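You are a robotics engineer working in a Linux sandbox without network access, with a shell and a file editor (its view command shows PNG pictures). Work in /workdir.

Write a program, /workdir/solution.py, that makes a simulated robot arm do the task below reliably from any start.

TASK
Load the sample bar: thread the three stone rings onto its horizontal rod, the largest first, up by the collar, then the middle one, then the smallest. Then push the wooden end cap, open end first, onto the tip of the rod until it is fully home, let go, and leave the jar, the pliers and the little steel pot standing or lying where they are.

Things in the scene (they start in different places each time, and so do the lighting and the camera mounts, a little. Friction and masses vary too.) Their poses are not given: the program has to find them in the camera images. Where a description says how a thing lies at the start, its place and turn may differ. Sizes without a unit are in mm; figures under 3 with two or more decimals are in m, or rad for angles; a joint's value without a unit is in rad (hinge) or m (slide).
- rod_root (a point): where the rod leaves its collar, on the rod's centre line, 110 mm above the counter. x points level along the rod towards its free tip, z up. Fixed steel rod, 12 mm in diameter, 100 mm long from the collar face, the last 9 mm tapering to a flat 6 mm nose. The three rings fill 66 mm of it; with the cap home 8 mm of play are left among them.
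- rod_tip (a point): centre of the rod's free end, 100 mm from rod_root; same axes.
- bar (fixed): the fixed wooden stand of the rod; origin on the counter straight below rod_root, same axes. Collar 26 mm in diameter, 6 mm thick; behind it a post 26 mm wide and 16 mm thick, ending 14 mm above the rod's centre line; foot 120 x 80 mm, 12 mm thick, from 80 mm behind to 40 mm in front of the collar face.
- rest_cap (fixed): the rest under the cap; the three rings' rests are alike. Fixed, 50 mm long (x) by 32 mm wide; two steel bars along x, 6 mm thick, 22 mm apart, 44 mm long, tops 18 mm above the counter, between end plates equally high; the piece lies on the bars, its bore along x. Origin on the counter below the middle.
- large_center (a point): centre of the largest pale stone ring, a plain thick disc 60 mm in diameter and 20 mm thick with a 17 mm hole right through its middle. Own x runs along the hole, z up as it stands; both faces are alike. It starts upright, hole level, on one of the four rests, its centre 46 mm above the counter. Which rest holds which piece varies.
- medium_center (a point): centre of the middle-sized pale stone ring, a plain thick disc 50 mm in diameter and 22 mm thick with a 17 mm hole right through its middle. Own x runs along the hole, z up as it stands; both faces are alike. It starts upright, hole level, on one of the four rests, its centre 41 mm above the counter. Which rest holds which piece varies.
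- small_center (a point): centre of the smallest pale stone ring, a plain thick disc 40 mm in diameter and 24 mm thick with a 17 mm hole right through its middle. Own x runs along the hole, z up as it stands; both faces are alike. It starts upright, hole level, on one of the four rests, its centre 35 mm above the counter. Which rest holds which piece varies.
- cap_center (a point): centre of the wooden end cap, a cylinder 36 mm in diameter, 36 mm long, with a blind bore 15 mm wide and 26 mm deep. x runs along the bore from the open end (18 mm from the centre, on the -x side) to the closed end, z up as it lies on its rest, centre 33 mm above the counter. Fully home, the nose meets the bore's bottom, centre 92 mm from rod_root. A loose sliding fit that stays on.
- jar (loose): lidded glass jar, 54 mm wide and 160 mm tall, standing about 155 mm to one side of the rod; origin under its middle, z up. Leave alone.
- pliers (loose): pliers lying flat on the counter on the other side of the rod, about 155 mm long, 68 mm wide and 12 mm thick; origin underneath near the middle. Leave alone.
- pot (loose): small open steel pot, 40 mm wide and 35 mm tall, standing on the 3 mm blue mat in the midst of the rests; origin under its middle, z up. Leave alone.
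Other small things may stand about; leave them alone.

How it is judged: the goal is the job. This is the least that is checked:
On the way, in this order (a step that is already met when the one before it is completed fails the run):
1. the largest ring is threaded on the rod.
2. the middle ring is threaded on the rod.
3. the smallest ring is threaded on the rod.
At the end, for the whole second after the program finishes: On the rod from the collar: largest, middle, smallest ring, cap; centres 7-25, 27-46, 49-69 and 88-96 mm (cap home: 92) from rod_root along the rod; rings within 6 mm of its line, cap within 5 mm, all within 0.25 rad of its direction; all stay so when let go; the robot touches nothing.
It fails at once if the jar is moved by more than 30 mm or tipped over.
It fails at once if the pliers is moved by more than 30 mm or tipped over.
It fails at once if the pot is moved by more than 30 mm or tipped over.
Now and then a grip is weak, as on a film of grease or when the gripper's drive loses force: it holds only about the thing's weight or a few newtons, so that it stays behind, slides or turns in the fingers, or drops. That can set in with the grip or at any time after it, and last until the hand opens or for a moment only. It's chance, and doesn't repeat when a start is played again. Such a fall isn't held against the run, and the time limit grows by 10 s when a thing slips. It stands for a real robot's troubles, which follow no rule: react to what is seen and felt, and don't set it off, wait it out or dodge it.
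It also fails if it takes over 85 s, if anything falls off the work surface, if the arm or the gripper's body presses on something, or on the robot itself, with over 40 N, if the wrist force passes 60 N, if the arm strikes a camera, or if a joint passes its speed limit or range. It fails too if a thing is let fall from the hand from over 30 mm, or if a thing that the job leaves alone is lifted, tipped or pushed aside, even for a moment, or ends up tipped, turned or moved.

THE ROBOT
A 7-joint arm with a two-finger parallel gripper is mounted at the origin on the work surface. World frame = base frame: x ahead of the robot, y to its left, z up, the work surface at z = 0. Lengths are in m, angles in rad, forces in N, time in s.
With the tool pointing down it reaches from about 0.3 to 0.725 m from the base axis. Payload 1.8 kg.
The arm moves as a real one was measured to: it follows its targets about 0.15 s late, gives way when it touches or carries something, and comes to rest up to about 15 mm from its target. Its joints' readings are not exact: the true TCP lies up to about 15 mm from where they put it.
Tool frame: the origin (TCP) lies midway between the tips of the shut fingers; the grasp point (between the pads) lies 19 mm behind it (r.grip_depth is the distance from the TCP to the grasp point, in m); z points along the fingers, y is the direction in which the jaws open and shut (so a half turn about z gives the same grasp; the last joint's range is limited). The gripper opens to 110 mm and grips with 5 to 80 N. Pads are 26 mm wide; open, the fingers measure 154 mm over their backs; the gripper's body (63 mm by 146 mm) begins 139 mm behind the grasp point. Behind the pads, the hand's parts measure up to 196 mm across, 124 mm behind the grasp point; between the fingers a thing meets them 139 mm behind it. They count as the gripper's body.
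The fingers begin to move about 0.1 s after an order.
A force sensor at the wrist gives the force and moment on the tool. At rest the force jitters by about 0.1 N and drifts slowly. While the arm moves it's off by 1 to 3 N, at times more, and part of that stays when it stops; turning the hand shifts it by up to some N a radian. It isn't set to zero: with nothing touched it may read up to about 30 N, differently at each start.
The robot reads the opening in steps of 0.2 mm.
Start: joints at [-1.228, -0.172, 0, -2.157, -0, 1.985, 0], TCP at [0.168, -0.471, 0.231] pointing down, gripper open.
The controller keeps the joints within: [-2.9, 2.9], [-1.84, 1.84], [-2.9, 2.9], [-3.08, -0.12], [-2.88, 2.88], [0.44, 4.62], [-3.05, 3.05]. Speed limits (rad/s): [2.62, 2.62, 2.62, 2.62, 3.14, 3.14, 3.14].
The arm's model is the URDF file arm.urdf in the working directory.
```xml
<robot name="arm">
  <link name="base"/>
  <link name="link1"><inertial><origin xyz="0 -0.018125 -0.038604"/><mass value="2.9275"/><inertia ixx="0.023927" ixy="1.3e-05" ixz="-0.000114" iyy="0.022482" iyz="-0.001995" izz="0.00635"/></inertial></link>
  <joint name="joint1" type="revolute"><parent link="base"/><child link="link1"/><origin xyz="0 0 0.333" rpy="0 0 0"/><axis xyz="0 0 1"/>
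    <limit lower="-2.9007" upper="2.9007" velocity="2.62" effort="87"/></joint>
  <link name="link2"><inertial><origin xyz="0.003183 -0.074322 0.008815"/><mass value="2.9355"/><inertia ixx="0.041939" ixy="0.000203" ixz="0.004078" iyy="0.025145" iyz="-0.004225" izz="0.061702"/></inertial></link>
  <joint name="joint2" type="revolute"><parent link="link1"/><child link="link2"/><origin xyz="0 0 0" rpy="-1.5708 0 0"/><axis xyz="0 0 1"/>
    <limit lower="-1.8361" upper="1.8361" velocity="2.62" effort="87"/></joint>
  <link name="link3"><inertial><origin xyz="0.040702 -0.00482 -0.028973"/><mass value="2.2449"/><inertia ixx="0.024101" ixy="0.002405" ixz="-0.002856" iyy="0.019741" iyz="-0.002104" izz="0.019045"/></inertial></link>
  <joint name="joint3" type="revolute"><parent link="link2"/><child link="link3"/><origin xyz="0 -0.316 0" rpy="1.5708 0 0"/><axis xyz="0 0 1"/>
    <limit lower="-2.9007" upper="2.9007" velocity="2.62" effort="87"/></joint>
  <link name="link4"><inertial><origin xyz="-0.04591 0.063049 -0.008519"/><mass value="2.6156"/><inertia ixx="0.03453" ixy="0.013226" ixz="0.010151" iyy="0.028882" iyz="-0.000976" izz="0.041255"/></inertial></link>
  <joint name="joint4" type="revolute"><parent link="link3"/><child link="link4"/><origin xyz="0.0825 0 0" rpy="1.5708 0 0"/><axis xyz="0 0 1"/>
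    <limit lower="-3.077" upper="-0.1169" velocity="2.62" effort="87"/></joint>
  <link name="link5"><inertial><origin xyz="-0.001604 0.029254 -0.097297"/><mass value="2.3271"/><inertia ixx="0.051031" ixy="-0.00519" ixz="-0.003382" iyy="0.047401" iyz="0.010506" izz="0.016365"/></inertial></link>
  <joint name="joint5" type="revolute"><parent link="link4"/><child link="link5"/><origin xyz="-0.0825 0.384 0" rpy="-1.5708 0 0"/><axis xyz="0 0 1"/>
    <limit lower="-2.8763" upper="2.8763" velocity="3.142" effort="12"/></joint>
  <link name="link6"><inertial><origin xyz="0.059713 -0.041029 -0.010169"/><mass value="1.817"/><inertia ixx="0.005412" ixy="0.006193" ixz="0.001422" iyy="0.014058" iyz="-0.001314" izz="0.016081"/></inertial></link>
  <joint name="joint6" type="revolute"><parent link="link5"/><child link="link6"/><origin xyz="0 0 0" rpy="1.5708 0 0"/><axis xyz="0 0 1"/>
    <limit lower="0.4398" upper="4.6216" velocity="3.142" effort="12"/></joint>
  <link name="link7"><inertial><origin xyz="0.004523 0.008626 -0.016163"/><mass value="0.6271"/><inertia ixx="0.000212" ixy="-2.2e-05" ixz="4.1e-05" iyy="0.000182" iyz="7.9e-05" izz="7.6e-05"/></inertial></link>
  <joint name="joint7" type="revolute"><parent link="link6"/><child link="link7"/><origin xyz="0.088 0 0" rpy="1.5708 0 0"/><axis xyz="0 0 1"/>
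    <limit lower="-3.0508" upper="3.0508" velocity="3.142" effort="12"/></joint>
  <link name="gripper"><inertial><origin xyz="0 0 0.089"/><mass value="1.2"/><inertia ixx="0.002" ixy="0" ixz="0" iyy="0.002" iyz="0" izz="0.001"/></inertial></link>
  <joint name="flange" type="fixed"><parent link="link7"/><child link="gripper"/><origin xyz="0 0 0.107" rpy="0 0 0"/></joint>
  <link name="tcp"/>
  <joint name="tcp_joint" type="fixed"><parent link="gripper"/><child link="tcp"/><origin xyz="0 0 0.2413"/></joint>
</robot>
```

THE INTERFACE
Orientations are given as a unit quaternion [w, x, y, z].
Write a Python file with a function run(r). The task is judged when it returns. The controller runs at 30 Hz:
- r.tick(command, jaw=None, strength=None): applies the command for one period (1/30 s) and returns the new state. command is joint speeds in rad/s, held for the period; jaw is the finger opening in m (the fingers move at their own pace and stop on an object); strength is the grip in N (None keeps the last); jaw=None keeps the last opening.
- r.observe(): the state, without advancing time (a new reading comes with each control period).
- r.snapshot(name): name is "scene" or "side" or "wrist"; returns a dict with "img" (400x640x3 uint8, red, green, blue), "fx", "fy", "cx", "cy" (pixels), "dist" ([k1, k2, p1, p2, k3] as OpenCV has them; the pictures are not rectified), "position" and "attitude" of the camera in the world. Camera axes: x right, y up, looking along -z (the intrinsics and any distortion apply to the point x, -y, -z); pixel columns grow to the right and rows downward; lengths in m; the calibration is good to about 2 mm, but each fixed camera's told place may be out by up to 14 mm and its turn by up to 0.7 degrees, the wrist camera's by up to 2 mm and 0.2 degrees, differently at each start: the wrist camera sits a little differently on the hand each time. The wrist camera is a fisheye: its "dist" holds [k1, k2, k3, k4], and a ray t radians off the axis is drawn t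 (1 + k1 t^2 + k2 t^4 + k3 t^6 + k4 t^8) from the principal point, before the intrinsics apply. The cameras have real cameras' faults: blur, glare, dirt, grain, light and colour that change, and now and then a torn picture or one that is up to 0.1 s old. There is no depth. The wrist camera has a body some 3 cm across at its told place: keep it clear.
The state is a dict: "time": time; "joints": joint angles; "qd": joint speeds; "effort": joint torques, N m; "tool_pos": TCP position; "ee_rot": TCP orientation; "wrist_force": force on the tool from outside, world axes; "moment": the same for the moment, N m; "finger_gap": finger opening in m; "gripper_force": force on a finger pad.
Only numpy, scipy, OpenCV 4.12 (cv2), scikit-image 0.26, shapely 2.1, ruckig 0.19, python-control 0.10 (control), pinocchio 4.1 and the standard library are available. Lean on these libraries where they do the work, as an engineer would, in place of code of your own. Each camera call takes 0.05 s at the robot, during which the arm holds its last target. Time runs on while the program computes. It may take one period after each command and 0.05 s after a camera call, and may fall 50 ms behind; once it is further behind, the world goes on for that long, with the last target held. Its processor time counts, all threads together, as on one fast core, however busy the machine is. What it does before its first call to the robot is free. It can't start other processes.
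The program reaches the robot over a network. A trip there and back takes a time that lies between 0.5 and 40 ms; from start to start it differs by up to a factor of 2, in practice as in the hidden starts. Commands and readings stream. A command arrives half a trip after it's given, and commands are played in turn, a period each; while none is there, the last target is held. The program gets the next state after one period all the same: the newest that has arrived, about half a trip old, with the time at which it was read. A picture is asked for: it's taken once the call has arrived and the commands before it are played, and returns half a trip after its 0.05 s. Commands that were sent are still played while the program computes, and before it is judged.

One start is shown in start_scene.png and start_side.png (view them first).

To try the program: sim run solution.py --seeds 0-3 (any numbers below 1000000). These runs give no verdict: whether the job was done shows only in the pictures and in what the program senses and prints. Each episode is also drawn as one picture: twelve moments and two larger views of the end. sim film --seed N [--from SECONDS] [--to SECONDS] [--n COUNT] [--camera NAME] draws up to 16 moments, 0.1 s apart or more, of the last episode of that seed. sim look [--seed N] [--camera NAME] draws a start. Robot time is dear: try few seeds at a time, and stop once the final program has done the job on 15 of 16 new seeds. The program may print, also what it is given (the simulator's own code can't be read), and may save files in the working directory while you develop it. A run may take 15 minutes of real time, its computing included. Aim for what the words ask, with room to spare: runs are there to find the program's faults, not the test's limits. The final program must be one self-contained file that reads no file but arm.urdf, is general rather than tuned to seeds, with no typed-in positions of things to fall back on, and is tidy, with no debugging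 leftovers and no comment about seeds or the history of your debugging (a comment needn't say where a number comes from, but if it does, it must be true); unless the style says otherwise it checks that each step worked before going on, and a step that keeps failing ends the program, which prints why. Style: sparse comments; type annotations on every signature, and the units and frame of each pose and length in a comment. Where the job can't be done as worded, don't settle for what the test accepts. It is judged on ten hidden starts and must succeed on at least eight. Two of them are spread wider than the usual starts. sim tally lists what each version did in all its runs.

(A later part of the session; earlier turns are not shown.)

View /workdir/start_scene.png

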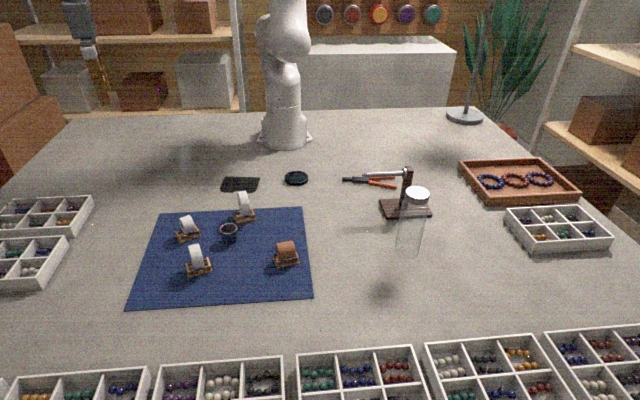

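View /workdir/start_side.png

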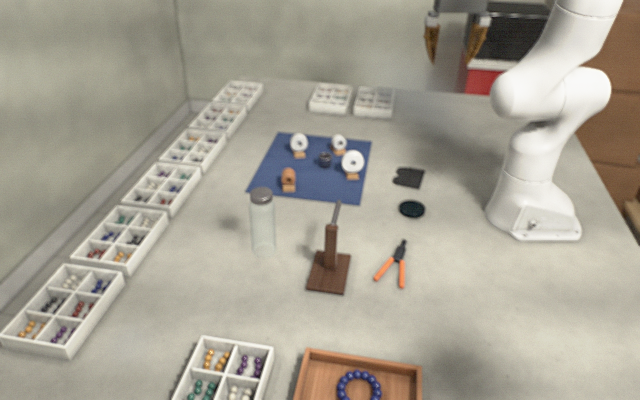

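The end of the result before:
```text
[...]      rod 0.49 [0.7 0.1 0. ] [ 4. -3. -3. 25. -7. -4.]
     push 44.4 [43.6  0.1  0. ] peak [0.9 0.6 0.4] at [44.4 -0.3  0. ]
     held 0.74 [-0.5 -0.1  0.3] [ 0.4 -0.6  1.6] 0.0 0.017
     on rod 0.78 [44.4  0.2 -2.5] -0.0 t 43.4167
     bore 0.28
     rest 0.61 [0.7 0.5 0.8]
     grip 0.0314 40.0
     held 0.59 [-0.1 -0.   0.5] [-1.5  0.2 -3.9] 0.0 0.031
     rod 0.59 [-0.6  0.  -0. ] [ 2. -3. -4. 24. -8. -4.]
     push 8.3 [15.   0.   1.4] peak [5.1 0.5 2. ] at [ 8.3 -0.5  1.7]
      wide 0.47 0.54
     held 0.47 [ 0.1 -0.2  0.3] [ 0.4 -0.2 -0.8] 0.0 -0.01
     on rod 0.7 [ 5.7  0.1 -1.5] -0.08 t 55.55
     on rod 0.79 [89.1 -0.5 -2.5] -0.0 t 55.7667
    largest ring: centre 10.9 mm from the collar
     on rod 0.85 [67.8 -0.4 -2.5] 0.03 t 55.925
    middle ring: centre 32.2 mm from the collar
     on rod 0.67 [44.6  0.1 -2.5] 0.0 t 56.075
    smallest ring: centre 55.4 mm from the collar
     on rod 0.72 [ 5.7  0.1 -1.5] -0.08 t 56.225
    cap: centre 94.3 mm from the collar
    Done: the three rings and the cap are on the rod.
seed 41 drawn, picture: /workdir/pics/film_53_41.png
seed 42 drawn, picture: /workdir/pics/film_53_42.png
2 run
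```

```bash
cd /workdir && cat /tmp/bash_jobs.*/*/stdout 2>/dev/null | grep -E '^ +stand 0' | awk '{print $2}' | sort | uniq -c; cat /tmp/bash_jobs.*/*/stdout 2>/dev/null | grep -E '^ +cal 0' | awk '{print $2}' | sort | uniq -c | head; grep -n "def find_stand" -A28 src/c_vision.py
```

View /workdir/pics/film_53_41.png

```text
386:def find_stand(view: View) -> Match:
387-    """The best match for the stand anywhere in a picture."""
388-    tries = [slide(view, view.brownness, [FOOT], Pose(point, turn(yaw)).shifted(-0.12, 0, 0.098), 0.035, 0.3)
389-             for point in blobs(view, view.brownness, 0.012, 0.02, 0.13)[:5] for yaw in np.arange(0, np.pi, np.pi / 18)]
390-    half_turn = Pose(np.array([0.24, 0, 0]), turn(np.pi))
391-    rough = best(fit(view, STAND, pose, [0.02, 0.02, 0.008, 0.02, 0.02, 0.15], reach=10)
392-                 for match in ranked(tries)[:2] for pose in (match.pose, match.pose.compose(half_turn)))
393-    return fit_stand(view, rough.pose) if rough.score else rough
394-
395-
396-def colour_of(view: View, piece: Piece) -> Array:
397-    return 1.3 * view.redness if piece is CAP else view.paleness
398-
399-
400-def piece_blobs(view: View, piece: Piece, height: float, fill_holes: bool = False) -> list[Array]:
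401-    """World points (m) at this height where there is something of a piece's colour and size."""
402-    colour = colour_of(view, piece)
403-    if fill_holes:
404-        colour = cv2.morphologyEx(colour, cv2.MORPH_CLOSE, cv2.getStructuringElement(cv2.MORPH_ELLIPSE, (13, 13)))
405-    return blobs(view, colour, height, 0.014, 0.08)
406-
407-
408-def match_piece(view: View, piece: Piece, guesses: Sequence[Pose], on_rest: bool) -> Match:
409-    """Judges rough guesses (m, world) by colour and by edges, and refines the best."""
410-    tries = [slide(view, colour_of(view, piece), piece.shape, guess, 0.014, 0.2) for guess in guesses]
411-    shape = [*piece.shape, *piece.rest] if on_rest and piece is CAP else piece.shape
412-    matches = []
413-    for rough in ranked(tries)[:6 if piece is CAP else 2]:
414-        tilt = 0.02 if on_rest else 0.2
```

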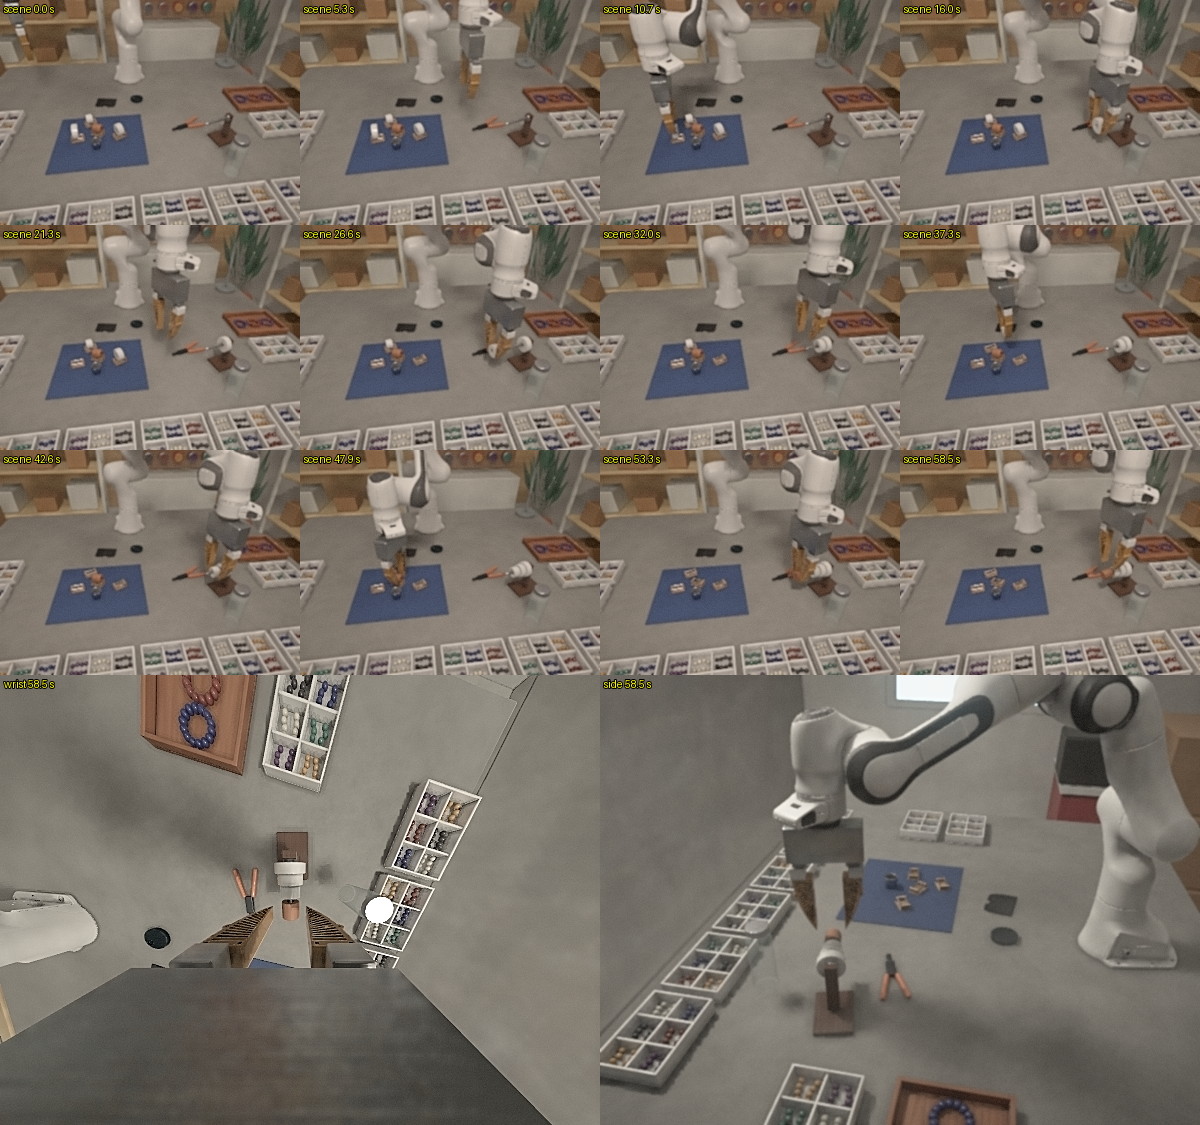

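```bash
cd /workdir && cat src/e_dev.py; ls data | wc -l; ls *.py; grep -n "class View" -A40 src/c_vision.py; grep -n "class Rig" -A30 src/c_vision.py; grep -n "def fit_stand" -A10 src/c_vision.py
```

```text

import pickle as _pk, time as _tm, sys as _sys
_run=run
class _Rec:
    def __init__(s,r): s.r=r; s.grip_depth=r.grip_depth; s.log=[]; s.shots=[]; s.job=None; s.last=None
    def observe(s): s.last=s.r.observe(); return s.last
    def tick(s,c,j=None,k=None):
        if 'inject' in globals(): j,k=inject(s,j,k)
        s.last=s.r.tick(c,j,k); s.log.append((s.job.arm.pose.copy(),j,s.last,s.job.arm.offsets)); return s.last
    def snapshot(s,n):
        d=s.r.snapshot(n); d['state']=s.last; d['tag']=_sys._getframe(2).f_code.co_name; d['errors']=s.job.rig.errors.copy(); d['things']={k:(p.position,p.rotation) for k,p in s.job.rig.things.items()}; d['fits']=[]; s.shots.append(d); return d
_init=Job.__init__
def _i(s,r): r.job=s; _init(s,r)
Job.__init__=_i
_fit=fit
def fit(view,shape,guess,spread,others=(),reach=6.0):
    m=_fit(view,shape,guess,spread,others,reach); p=view.camera.relative(m.pose)
    kind='stand' if shape is STAND else next((i for i,x in enumerate(PIECES) if x.shape[0]==shape[0]),None)
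    if _rec.shots: _rec.shots[-1]['fits'].append((kind,p.position,p.rotation,m.score))
    return m
def run(r):
    global _rec
    _rec=_Rec(r); name=f'{_tm.time_ns()%10**14//10**5}'; print('log',name)
    try: _run(_rec)
    finally: _pk.dump((_rec.log,_rec.shots),open(f'data/r_{name}.pkl','wb'))
36
an1.py
an2.py
an3.py
an4.py
dev.py
devsol.py
inj_a.py
inj_b.py
inj_c.py
inj_d.py
inj_h.py
pl.py
plot.py
probe0.py
probe1.py
probe2.py
probe3.py
show.py
solution.py
surro.py
t1.py
t10.py
t11.py
t2.py
t3.py
t4.py
t5.py
t6.py
t7.py
t8.py
t9.py
tune.py
180:class View:
181-    """One wrist picture; camera and hand are their frames in the world."""
182-
183-    def __init__(self, shot: dict[str, Any], state: dict[str, Any], rig: Rig) -> None:
184-        attitude = Rotation.from_quat(shot["attitude"], scalar_first=True).as_matrix()
185-        self.joints = state["joints"]
186-        self.mount = rig.arm.forward(self.joints).relative(Pose(np.array(shot["position"]), attitude @ FLIP))
187-        self.place(rig)
188-        self.matrix = np.array([[shot["fx"], 0, shot["cx"]], [0, shot["fy"], shot["cy"]], [0, 0, 1.0]])
189-        self.lens = np.asarray(shot["dist"], float)
190-        image = shot["img"].astype(np.float32)
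191-        self.image = cv2.GaussianBlur(image / max(1.0, float(np.median(image[20:220:4, 160:480:4]))), (0, 0), 0.6)
192-        self.clear = self.beyond_gripper(state["finger_gap"])
193-
194-    def place(self, rig: Rig) -> None:
195-        self.camera = rig.camera(self, rig.errors)
196-        self.hand = rig.arm.forward(self.joints + rig.arm.offsets)
197-
198-    def project(self, points: Array) -> Array:
199-        """Pixels of world points (m)."""
200-        rays = self.camera.local(points)
201-        flat = rays[:, :2] / np.maximum(rays[:, 2:], 1e-3)
202-        return cv2.fisheye.distortPoints(flat[None], self.matrix, self.lens)[0]
203-
204-    def ground(self, pixels: Array, height: float) -> Array:
205-        """World points (m) at this height that are drawn at the pixels."""
206-        flat = cv2.fisheye.undistortPoints(np.array([pixels], float), self.matrix, self.lens)[0]
207-        rays = np.c_[flat, np.ones(len(flat))] @ self.camera.rotation.T
208-        return self.camera.position + rays * (height - self.camera.position[2]) / np.minimum(rays[:, 2:], -1e-3)
209-
210-    def scale(self, point: Array) -> float:
211-        """Pixels per m at a world point."""
212-        return self.matrix[0, 0] / np.linalg.norm(point - self.camera.position)
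213-
214-    def beyond_gripper(self, gap: float) -> Array:
215-        """Mask of the pixels that the hand, open by gap (m), leaves free."""
216-        mask = np.zeros(self.image.shape[:2], np.uint8)
217-        mask[3:300, 3:-3] = 1
218-        # Sections of a finger: height above the grasp point, half width, thickness (m).
219-        sections = ((-0.020, 0.011, 0.003), (0.03, 0.015, 0.022), (0.085, 0.016, 0.036))
220-        for side in (-1, 1):
133:class Rig:
134-    """Estimates the joints' offsets, the camera's mount and the poses of things that stand level."""
135-
136-    def __init__(self, arm: Arm) -> None:
137-        self.arm = arm
138-        self.errors = USUAL_ERRORS.copy()
139-        arm.offsets = self.errors[:7]
140-        self.things: dict[str, Pose] = {}  # m, world
141-        self.sightings: list[tuple[str, View, Pose, Array]] = []
142-
143-    def camera(self, view: "View", errors: Array) -> Pose:
144-        """The camera's pose (m, world) at a view, given these errors."""
145-        mount = view.mount.compose(Pose(errors[7:10], pin.exp3(errors[10:])))
146-        return self.arm.forward(view.joints + errors[:7]).compose(mount)
147-
148-    def note(self, name: str, view: "View", match: "Match", depth_error: float) -> None:
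149-        """Records a fit; depth_error (m) allows for bias in the apparent size."""
150-        ray = match.pose.local(view.camera.position)
151-        ray = np.r_[ray / np.linalg.norm(ray), 0, 0, 0]
152-        covariance = np.linalg.inv(match.information + np.diag([1e3] * 3 + [1.0] * 3))
153-        step = covariance @ match.pull
154-        covariance += np.diag([0.0003] * 3 + [0.003] * 3)**2 + depth_error**2 * np.outer(ray, ray)
155-        seen = view.camera.relative(match.pose.compose(Pose(step[:3], pin.exp3(step[3:]))))
156-        self.sightings.append((name, view, seen, np.linalg.inv(np.linalg.cholesky(covariance))))
157-
158-    def solve(self) -> None:
159-        names = sorted({name for name, *_ in self.sightings})
160-
161-        def poses(values: Array) -> dict[str, Pose]:
162-            return {name: Pose(self.things[name].position + [x, y, 0], pin.exp3(yaw * UP) @ self.things[name].rotation)
163-                    for name, (x, y, yaw) in zip(names, values[13:].reshape(-1, 3))}
380:def fit_stand(view: View, guess: Pose) -> Match:
381-    """Fits the stand from a rough guess (m, world); its long edges say little about its place along the rod."""
382-    return best(fit(view, STAND, guess.shifted(x), [0.008, 0.008, 0.008, 0.02, 0.02, 0.05], reach=7)
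383-                for x in (-0.012, -0.006, 0, 0.006, 0.012))
384-
385-
386-def find_stand(view: View) -> Match:
387-    """The best match for the stand anywhere in a picture."""
388-    tries = [slide(view, view.brownness, [FOOT], Pose(point, turn(yaw)).shifted(-0.12, 0, 0.098), 0.035, 0.3)
389-             for point in blobs(view, view.brownness, 0.012, 0.02, 0.13)[:5] for yaw in np.arange(0, np.pi, np.pi / 18)]
390-    half_turn = Pose(np.array([0.24, 0, 0]), turn(np.pi))
```

```bash
cd /workdir && cat > t12.py <<'E'
import pickle,glob,numpy as np
for f in sorted(glob.glob('data/r_*.pkl')):
    log,shots=pickle.load(open(f,'rb'))
    o=[]
    for s in shots:
        if s['tag'] in('survey','measure_stand'):
            sc=[x[3] for x in s['fits'] if x[0]=='stand']
            if sc:
                o.append((s['tag'][:3],round(max(sc[-5:]),2))+((np.round(sc[:4],2).tolist(),) if s['tag']=='survey' else ()))
    print(f[7:-4],o)
E
python3 t12.py
```

```text
167943652 [('sur', 0.58, [0.57, 0.33, 0.56, 0.33]), ('sur', 0.73, [0.67, 0.72, 0.72, 0.72]), ('sur', 0.6, [0.47, 0.6, 0.6, 0.6]), ('sur', 0.63, [0.55, 0.63, 0.62, 0.62])]
167943653 [('sur', 0.63, [0.63, 0.36, 0.62, 0.36]), ('sur', 0.57, [0.43, 0.53, 0.56, 0.56]), ('sur', 0.63, [0.51, 0.63, 0.63, 0.63]), ('sur', 0.63, [0.57, 0.63, 0.63, 0.63])]
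167943655 [('sur', 0.55, [0.55, 0.47, 0.54, 0.47]), ('sur', 0.58, [0.57, 0.58, 0.58, 0.58]), ('sur', 0.56, [0.49, 0.55, 0.56, 0.56]), ('sur', 0.48, [0.38, 0.46, 0.46, 0.48])]
167943664 [('sur', 0.6, [0.6, 0.37, 0.6, 0.37]), ('sur', 0.61, [0.53, 0.58, 0.61, 0.61]), ('sur', 0.65, [0.55, 0.64, 0.65, 0.65]), ('sur', 0.61, [0.56, 0.61, 0.61, 0.6])]
172336926 [('sur', 0.56, [0.46, 0.46, 0.35, 0.35]), ('mea', 0.71), ('mea', 0.61)]
172337831 [('sur', 0.64, [0.64, 0.37, 0.64, 0.36]), ('mea', 0.66), ('mea', 0.65)]
172337900 [('sur', 0.49, [0.49, 0.35, 0.49, 0.35]), ('mea', 0.58), ('mea', 0.6)]
172340104 [('sur', 0.57, [0.58, 0.38, 0.58, 0.38]), ('mea', 0.53), ('mea', 0.46)]
173366149 [('sur', 0.59, [0.59, 0.49, 0.59, 0.49]), ('mea', 0.56), ('mea', 0.67)]
173407744 [('sur', 0.61, [0.6, 0.42, 0.6, 0.42]), ('mea', 0.62), ('mea', 0.65)]
174872391 [('sur', 0.63, [0.63, 0.45, 0.63, 0.45]), ('mea', 0.7), ('mea', 0.6)]
176254189 [('sur', 0.74, [0.74, 0.43, 0.74, 0.43]), ('mea', 0.67), ('mea', 0.68)]
177749806 [('sur', 0.51, [0.5, 0.43, 0.49, 0.43]), ('mea', 0.61), ('mea', 0.57)]
178979024 [('sur', 0.53, [0.52, 0.39, 0.2, 0.23]), ('mea', 0.61), ('mea', 0.57)]
183522201 [('sur', 0.57, [0.57, 0.4, 0.57, 0.4]), ('mea', 0.68), ('mea', 0.63)]
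185054469 [('sur', 0.55, [0.55, 0.33, 0.15, 0.17]), ('mea', 0.57), ('mea', 0.65)]
186809161 [('sur', 0.56, [0.56, 0.43, 0.19, 0.15]), ('mea', 0.68), ('mea', 0.62)]
188301771 [('sur', 0.57, [0.51, 0.37, 0.52, 0.35]), ('mea', 0.63), ('mea', 0.67)]
194449778 [('sur', 0.53, [0.53, 0.5, 0.5, 0.5]), ('mea', 0.67), ('mea', 0.63)]
195803608 [('sur', 0.51, [0.51, 0.39, 0.46, 0.4]), ('mea', 0.58), ('mea', 0.54)]
198180502 [('sur', 0.46, [0.46, 0.38, 0.46, 0.4]), ('mea', 0.62), ('mea', 0.64)]
202330536 [('sur', 0.5, [0.49, 0.46, 0.49, 0.46]), ('mea', 0.62), ('mea', 0.56)]
207130237 [('sur', 0.46, [0.46, 0.38, 0.46, 0.39]), ('mea', 0.61), ('mea', 0.64)]
207132289 [('sur', 0.46, [0.46, 0.44, 0.3, 0.33]), ('mea', 0.5), ('mea', 0.55)]
```

```bash
cd /workdir && sed -n 1,132p src/c_vision.py; sed -n 225,380p src/c_vision.py; cat t9.py | head -30
```

```text
def line(start: Array, end: Array, spacing: float) -> Array:
    """Rows of [point, tangent] between two points (m, any frame), about spacing (m) apart."""
    length = np.linalg.norm(end - start)
    count = max(1, round(length / spacing))
    share = (np.arange(count)[:, None] + 0.5) / count
    return np.c_[start + share * (end - start), np.tile((end - start) / length, (count, 1))]


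def circle(x: float, radius: float, spacing: float) -> Array:
    """Rows of [point, tangent] around a frame's x axis, about spacing (m) apart."""
    angle = np.linspace(0, 2 * np.pi, max(8, round(2 * np.pi * radius / spacing)), endpoint=False)
    cos, sin = np.cos(angle), np.sin(angle)
    return np.c_[np.full_like(cos, x), radius * cos, radius * sin, 0 * cos, -sin, cos]


def slab(eye: Array, rays: Array, low: Array | float, high: Array | float) -> tuple[Array, Array]:
    """Where rays enter and leave the space between two planes, as shares of their length."""
    near, far = (low - eye) / (rays + 1e-12), (high - eye) / (rays + 1e-12)
    return np.minimum(near, far), np.maximum(near, far)


@dataclass(frozen=True)
class Round:
    """A cylinder or cone along the x axis of a thing's frame; each pair is (-x end, +x end), in m.

    edges() and hides() take the eye and the points (m) in that frame, here and in Block.
    """
    ends: tuple[float, float]
    radii: tuple[float, float]
    holes: tuple[float, float] = (0.0, 0.0)

    def edges(self, eye: Array, spacing: float) -> Array:
        rows = []
        for end, radius, hole, sign in zip(self.ends, self.radii, self.holes, (-1, 1)):
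            rim = circle(end, radius, spacing)
            if sign * (eye[0] - end) > 0:
                rows += [rim, circle(end, hole, spacing)] if hole else [rim]
            else:
                rows.append(rim[rim[:, 1:3] @ eye[1:] > radius**2])
        reach = np.hypot(eye[1], eye[2])
        if reach > max(self.radii):
            for sign in (-1, 1):
                angle = np.arctan2(eye[2], eye[1]) + sign * np.arccos(max(self.radii) / reach)
                corners = np.c_[self.ends, np.outer(self.radii, [np.cos(angle), np.sin(angle)])]
                rows.append(line(corners[0], corners[1], spacing))
        return np.vstack(rows)

    def hides(self, eye: Array, points: Array) -> Array:
        rays = points - eye
        near, far = slab(eye[0], rays[:, 0], *self.ends)
        square = (rays[:, 1:]**2).sum(axis=1)
        middle = -(rays[:, 1:] @ eye[1:]) / square
        half = np.sqrt(np.maximum(middle**2 - (eye[1:] @ eye[1:] - max(self.radii)**2) / square, 0))
        return np.maximum(near, middle - half) < np.minimum(np.minimum(far, middle + half), 0.997)


@dataclass(frozen=True)
class Block:
    """A box between two corners (m, the thing's frame)."""
    low: tuple[float, float, float]
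    high: tuple[float, float, float]

    def edges(self, eye: Array, spacing: float) -> Array:
        bounds = np.array([self.low, self.high])
        facing = np.array([eye < bounds[0], eye > bounds[1]])
        rows = []
        for along, one, two in ((0, 1, 2), (1, 0, 2), (2, 0, 1)):
            for i, j in np.ndindex(2, 2):
                if facing[i, one] or facing[j, two]:
                    corners = bounds.copy()
                    corners[:, one], corners[:, two] = bounds[i, one], bounds[j, two]
                    rows.append(line(corners[0], corners[1], spacing))
        return np.vstack(rows)

    def hides(self, eye: Array, points: Array) -> Array:
        near, far = slab(eye, points - eye, np.array(self.low), np.array(self.high))
        return near.max(axis=1) < np.minimum(far.min(axis=1), 0.997)


Shape = Sequence[Round | Block]
Placed = tuple[Shape, Pose]


@dataclass(frozen=True)
class Piece:
    """A thing to thread. Its frame is at its centre, x along the bore towards the end that leads."""
    name: str
    radius: float  # m
    length: float  # m
    rest_height: float  # m, of its centre above the counter
    home: float  # m, of its centre from the rod's tip towards the collar
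    holes: tuple[float, float] = (0.0085, 0.0085)  # m, radii at the trailing and the leading end

    @property
    def shape(self) -> Shape:
        """As it looks: its rounded edges make it seem a little smaller."""
        half, radius = self.length / 2 - 0.0003, self.radius - 0.0004
        return [Round((-half, half), (radius, radius), self.holes)]

    def height(self, pitch: float) -> float:
        """Height (m) of its centre over a flat support when its bore dips by pitch (rad)."""
        return self.radius * np.cos(pitch) + self.length / 2 * abs(np.sin(pitch))

    @property
    def rest(self) -> Shape:
        top = REST_TOP - self.rest_height
        return [Block((x, -0.016, top - 0.015), (x + 0.003, 0.016, top)) for x in (-0.025, 0.022)]


RINGS = (Piece("largest ring", 0.030, 0.020, 0.046, 0.090),
         Piece("middle ring", 0.025, 0.022, 0.041, 0.069),
         Piece("smallest ring", 0.020, 0.024, 0.035, 0.046))
CAP = Piece("cap", 0.018, 0.036, 0.033, 0.008, (0.0, 0.0075))
PIECES = (*RINGS, CAP)

GROUND = 0.0015  # m, world: between the counter and the top of the mat
REST_TOP = 0.018  # m, world
JAR_RADIUS, JAR_HEIGHT = 0.027, 0.160  # m
POT_RADIUS, POT_TOP = 0.020, 0.038  # m, the top in the world

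# The stand's frame is at the rod's tip, x along the rod towards the collar, z up; lengths in m.
ROD_HEIGHT, ROD_LENGTH = 0.110, 0.100
FOOT = Block((0.060, -0.040, -0.110), (0.180, 0.040, -0.098))
STAND = (Round((0.0, 0.009), (0.003, 0.006)), Round((0.009, 0.100), (0.006, 0.006)),
         Round((0.100, 0.106), (0.013, 0.013)), Block((0.106, -0.013, -0.098), (0.122, 0.013, 0.014)), FOOT)


# Joint offsets (rad), then the camera mount's shift (m) and turn (rad). Joint 5 reads low on this arm.
USUAL_ERRORS = 0.025 * np.eye(13)[4]
ERROR_SPREAD = np.r_[[0.008] * 4, 0.015, 0.008, 0.01, [0.001] * 3, [0.002] * 3]


        return mask.astype(bool)

    def sees(self, pixels: Array) -> Array:
        return pick(self.clear, pixels)

    def outline(self, shape: Shape, pose: Pose, spacing: float,
                others: Sequence[Placed] = ()) -> tuple[Array, Array, Array]:
        """World points (m) on the edges that a placed shape shows, their pixels, and pixel steps along them."""
        eye = pose.local(self.camera.position)
        parts = []
        for part in shape:
            rows = part.edges(eye, spacing)
            for cover in shape:
                if cover is not part:
                    rows = rows[~cover.hides(eye, rows[:, :3])]
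            parts.append(rows)
        rows = np.vstack(parts)
        points = pose.world(rows[:, :3])
        pixels = self.project(points)
        steps = self.project(points + spacing * rows[:, 3:] @ pose.rotation.T) - pixels
        shown = np.ones(len(points), bool)
        for covers, place in others:
            for cover in covers:
                shown &= ~cover.hides(place.local(self.camera.position), place.local(points))
        return points[shown], pixels[shown], steps[shown]

    def edges_near(self, pixels: Array, normals: Array, reach: float) -> tuple[Array, Array]:
        """The four clearest edges within reach along each normal: offsets (pixels) and clarity (0..1)."""
        steps = np.arange(-reach - 1, reach + 1.1, 0.5)
        across = pixels[:, None] + steps[:, None] * normals[:, None]
        along = normals[:, None, ::-1] * [1, -1]
        profile = np.mean([cv2.remap(self.image, (across + shift * along).astype(np.float32), None, cv2.INTER_LINEAR)
                           for shift in (-1.5, 0, 1.5)], axis=0)
        slope = np.linalg.norm(profile[:, 2:] - profile[:, :-2], axis=2)
        left, middle, right = slope[:, :-2], slope[:, 1:-1], slope[:, 2:]
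        clarity = np.where((middle >= left) & (middle > right), middle**2 / (middle**2 + 0.09**2), 0)
        offsets = steps[2:-2] + 0.25 * (left - right) / np.minimum(left - 2 * middle + right, -1e-6)
        top = np.argsort(-clarity, axis=1)[:, :4]
        return np.take_along_axis(np.clip(offsets, -99, 99), top, 1), np.take_along_axis(clarity, top, 1)

    @cached_property
    def paleness(self) -> Array:
        return np.log(np.minimum(self.image[..., 0], self.image[..., 2]) + 0.2)

    @cached_property
    def redness(self) -> Array:
        return np.log((self.image[..., 0] + 0.2) / (self.image[..., 1:].mean(axis=2) + 0.2))

    @cached_property
    def brownness(self) -> Array:
        return self.redness - np.log(self.image[..., 2] + 0.2)


def pick(image: Array, pixels: Array) -> Array:
    index = np.clip(np.round(pixels).astype(int), 0, [image.shape[1] - 1, image.shape[0] - 1])
    return image[index[..., 1], index[..., 0]]


def normals_of(steps: Array) -> Array:
    return steps[:, ::-1] * [1, -1] / (np.linalg.norm(steps, axis=1)[:, None] + 1e-9)


@dataclass(frozen=True)
class Match:
    """A world pose (m), and how much of the shape's outline (0..1) the picture bears out there.

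    information and pull are the edges' normal equations for a step along (m) and about (rad) its axes.
    """
    pose: Pose
    score: float
    information: Array | None = None
    pull: Array | None = None


def blobs(view: View, feature: Array, height: float, least: float, most: float) -> list[Array]:
    """World points (m) within reach where the feature stands out over a width from least to most (m)."""
    scale = view.scale(np.r_[view.camera.position[:2], height])
    small, large = (2 * round(width * scale / 2) + 1 for width in (least, most))
    masked = np.where(view.clear, cv2.blur(feature, (3, 3)), np.median(feature[::8, ::8]))
    solid = cv2.morphologyEx(masked, cv2.MORPH_OPEN, cv2.getStructuringElement(cv2.MORPH_ELLIPSE, (small, small)))
    raised = cv2.morphologyEx(solid, cv2.MORPH_TOPHAT, np.ones((large, large), np.uint8))
    raised = cv2.GaussianBlur(raised, (0, 0), 0.4 * small)
    peaks = (raised == cv2.dilate(raised, np.ones((2 * small, 2 * small), np.uint8))) & (raised > 0.06) & view.clear
    pixels = np.argwhere(peaks)[np.argsort(-raised[peaks]), ::-1]
    if not len(pixels):
        return []
    return [point for point in view.ground(pixels, height)
            if 0.25 < np.hypot(*point[:2]) < 0.78 and np.hypot(*(point - view.camera.position)[:2]) < 0.3]


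def slide(view: View, feature: Array, shape: Shape, pose: Pose, span: float, contrast: float) -> Match:
    """Shifts a convex shape's world pose level by up to span (m) to where the feature best fills its silhouette."""
    points, pixels, steps = view.outline(shape, pose, 0.004)
    middle = points.mean(axis=0)
    centre = view.project(middle[None])[0]
    normals = normals_of(steps)
    normals *= np.sign(((pixels - centre) * normals).sum(axis=1))[:, None]
    outer = (normals @ pixels.T).max(axis=1) - (normals * pixels).sum(axis=1) < 0.7
    weights = np.linalg.norm(steps[outer], axis=1)
    count = round(span * view.scale(middle) / 1.5)
    shifts = 1.5 * np.mgrid[-count:count + 1, -count:count + 1].reshape(2, -1).T
    inside, outside = (pick(feature, shifts[:, None] + (pixels + side * normals)[outer]) for side in (-2, 2))
    drop = inside - outside - np.abs(inside - np.median(inside, axis=1)[:, None])
    scores = np.clip(drop / contrast, -0.3, 1) @ weights / weights.sum()
    moved = view.ground([centre + shifts[scores.argmax()]], middle[2])[0] - middle
    return Match(Pose(pose.position + moved, pose.rotation), float(scores.max()))


def fit(view: View, shape: Shape, guess: Pose, spread: Sequence[float],
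        others: Sequence[Placed] = (), reach: float = 6.0) -> Match:
    """Draws a shape's outline onto the picture's edges, from many starts up to reach (pixels) away.

    The guess is a world pose; spread is its uncertainty along (m) and about (rad) its own axes.
    """
    spread = np.asarray(spread)
    change, pose = np.zeros(6), guess
    for starts, span, widths in ((48, reach, (2.2, 1.8, 1.4, 1.1, 0.9, 0.7)), (12, 4, (1.2, 1, 0.8, 0.7, 0.7)),
                                 (1, 3, (0.8, 0.7, 0.7))):
        points, pixels, steps = view.outline(shape, pose, 0.002 if starts == 1 else 0.003, others)
        seen = view.sees(pixels)
        if seen.sum() < max(10, 0.3 * len(seen)):
            return Match(guess, 0.0)
        points, pixels, normals = points[seen], pixels[seen], normals_of(steps[seen])
        lengths = np.linalg.norm(steps[seen], axis=1).astype(np.float32) / 3
        shift = np.stack([((view.project(points + 1e-4 * axis) - pixels) * normals).sum(axis=1) / 1e-4
                          for axis in guess.rotation.T], axis=1)
        slopes = (np.c_[shift, np.cross((points - pose.position) @ guess.rotation, shift)] * spread).astype(np.float32)
        offsets, clarity = (table.T[:, None].astype(np.float32) for table in view.edges_near(pixels, normals, span))
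        # Starts are scattered so that each moves the outline by about a third of the span.
        scatter = np.linalg.cholesky(np.linalg.inv(slopes.T @ slopes / len(points) * (6 / span)**2 + np.eye(6)))
        updates = (np.random.default_rng(0).normal(size=(starts, 6)) @ scatter.T).astype(np.float32)
        updates[0] = 0
        products = (slopes[:, :, None] * slopes[:, None]).reshape(-1, 36)
        for width in widths:
            support = clarity * np.exp(-0.5 * ((offsets - updates @ slopes.T) / width)**2)
            shares = support * lengths / (support.sum(axis=0) + 0.3)
            normal = (shares.sum(axis=0) @ products).reshape(-1, 6, 6) + np.eye(6)
            wanted = (shares * offsets).sum(axis=0) @ slopes - change
            updates = np.linalg.solve(normal, wanted[..., None])[..., 0].astype(np.float32)
        totals = support.max(axis=0) @ lengths
        winner = np.argmax(totals - 0.5 * ((updates + change)**2).sum(axis=1))
        change += updates[winner]
        score = float(totals[winner] / lengths.sum())
        pose = guess.compose(Pose((change * spread)[:3], pin.exp3((change * spread)[3:])))
    return Match(pose, score, (normal[0] - np.eye(6)) / np.outer(spread, spread), change / spread)


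def ranked(matches: Iterable[Match]) -> list[Match]:
    return sorted(matches, key=lambda match: -match.score)


def best(matches: Iterable[Match]) -> Match:
    return max(matches, key=lambda match: match.score, default=Match(Pose(np.zeros(3), np.eye(3)), 0.0))


def fit_stand(view: View, guess: Pose) -> Match:
exec(open('show.py').read().split("if __name__")[0]); exec(open('src/d_job.py').read().replace('#DBG',''))
ims=[]
for n in ('174872391','176254189','177749806','178979024','183522201','185054469','186809161','188301771')+tuple(sys.argv[1:]):
    log,shots,V=load(n); job=Job(Rb()); job.first_views=V[:4]; c=0
    for d,v in zip(shots,V):
        job.rig.things={k:Pose(*p) for k,p in d['things'].items()}
        if d['tag']=='find_on_rod':
            k,p,R,s=max(d['fits'],key=lambda f:f[3])
            if s>.42: job.threaded[PIECES[k]]=v.camera.compose(Pose(p,R))
        if d['tag'] in('search','take_stray') and c<5:
            c+=1; pc=PIECES[d['fits'][0][0]]
            for pt in piece_blobs(v,pc,.025,True)[:8]:
                if any(np.linalg.norm((pt-job.rig.things[o.name].position)[:2])<.03 for o in PIECES[PIECES.index(pc)+1:]) or np.linalg.norm((pt-job.pot)[:2])<.03: continue
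                m=job.match_stray(pc,v,pt)
                if m.score>.55: ims.append(draw(v,[(pc.shape,m.pose)],half=25,z=3.5,mask=False,text=f'{pc.name[:3]} {m.score:.2f} {mottling(v,pc,m.pose):.2f} {"NEW" if job.is_new(pc,m,v) else "old"}'))
cv2.imwrite('m.png',grid(ims,10))
```

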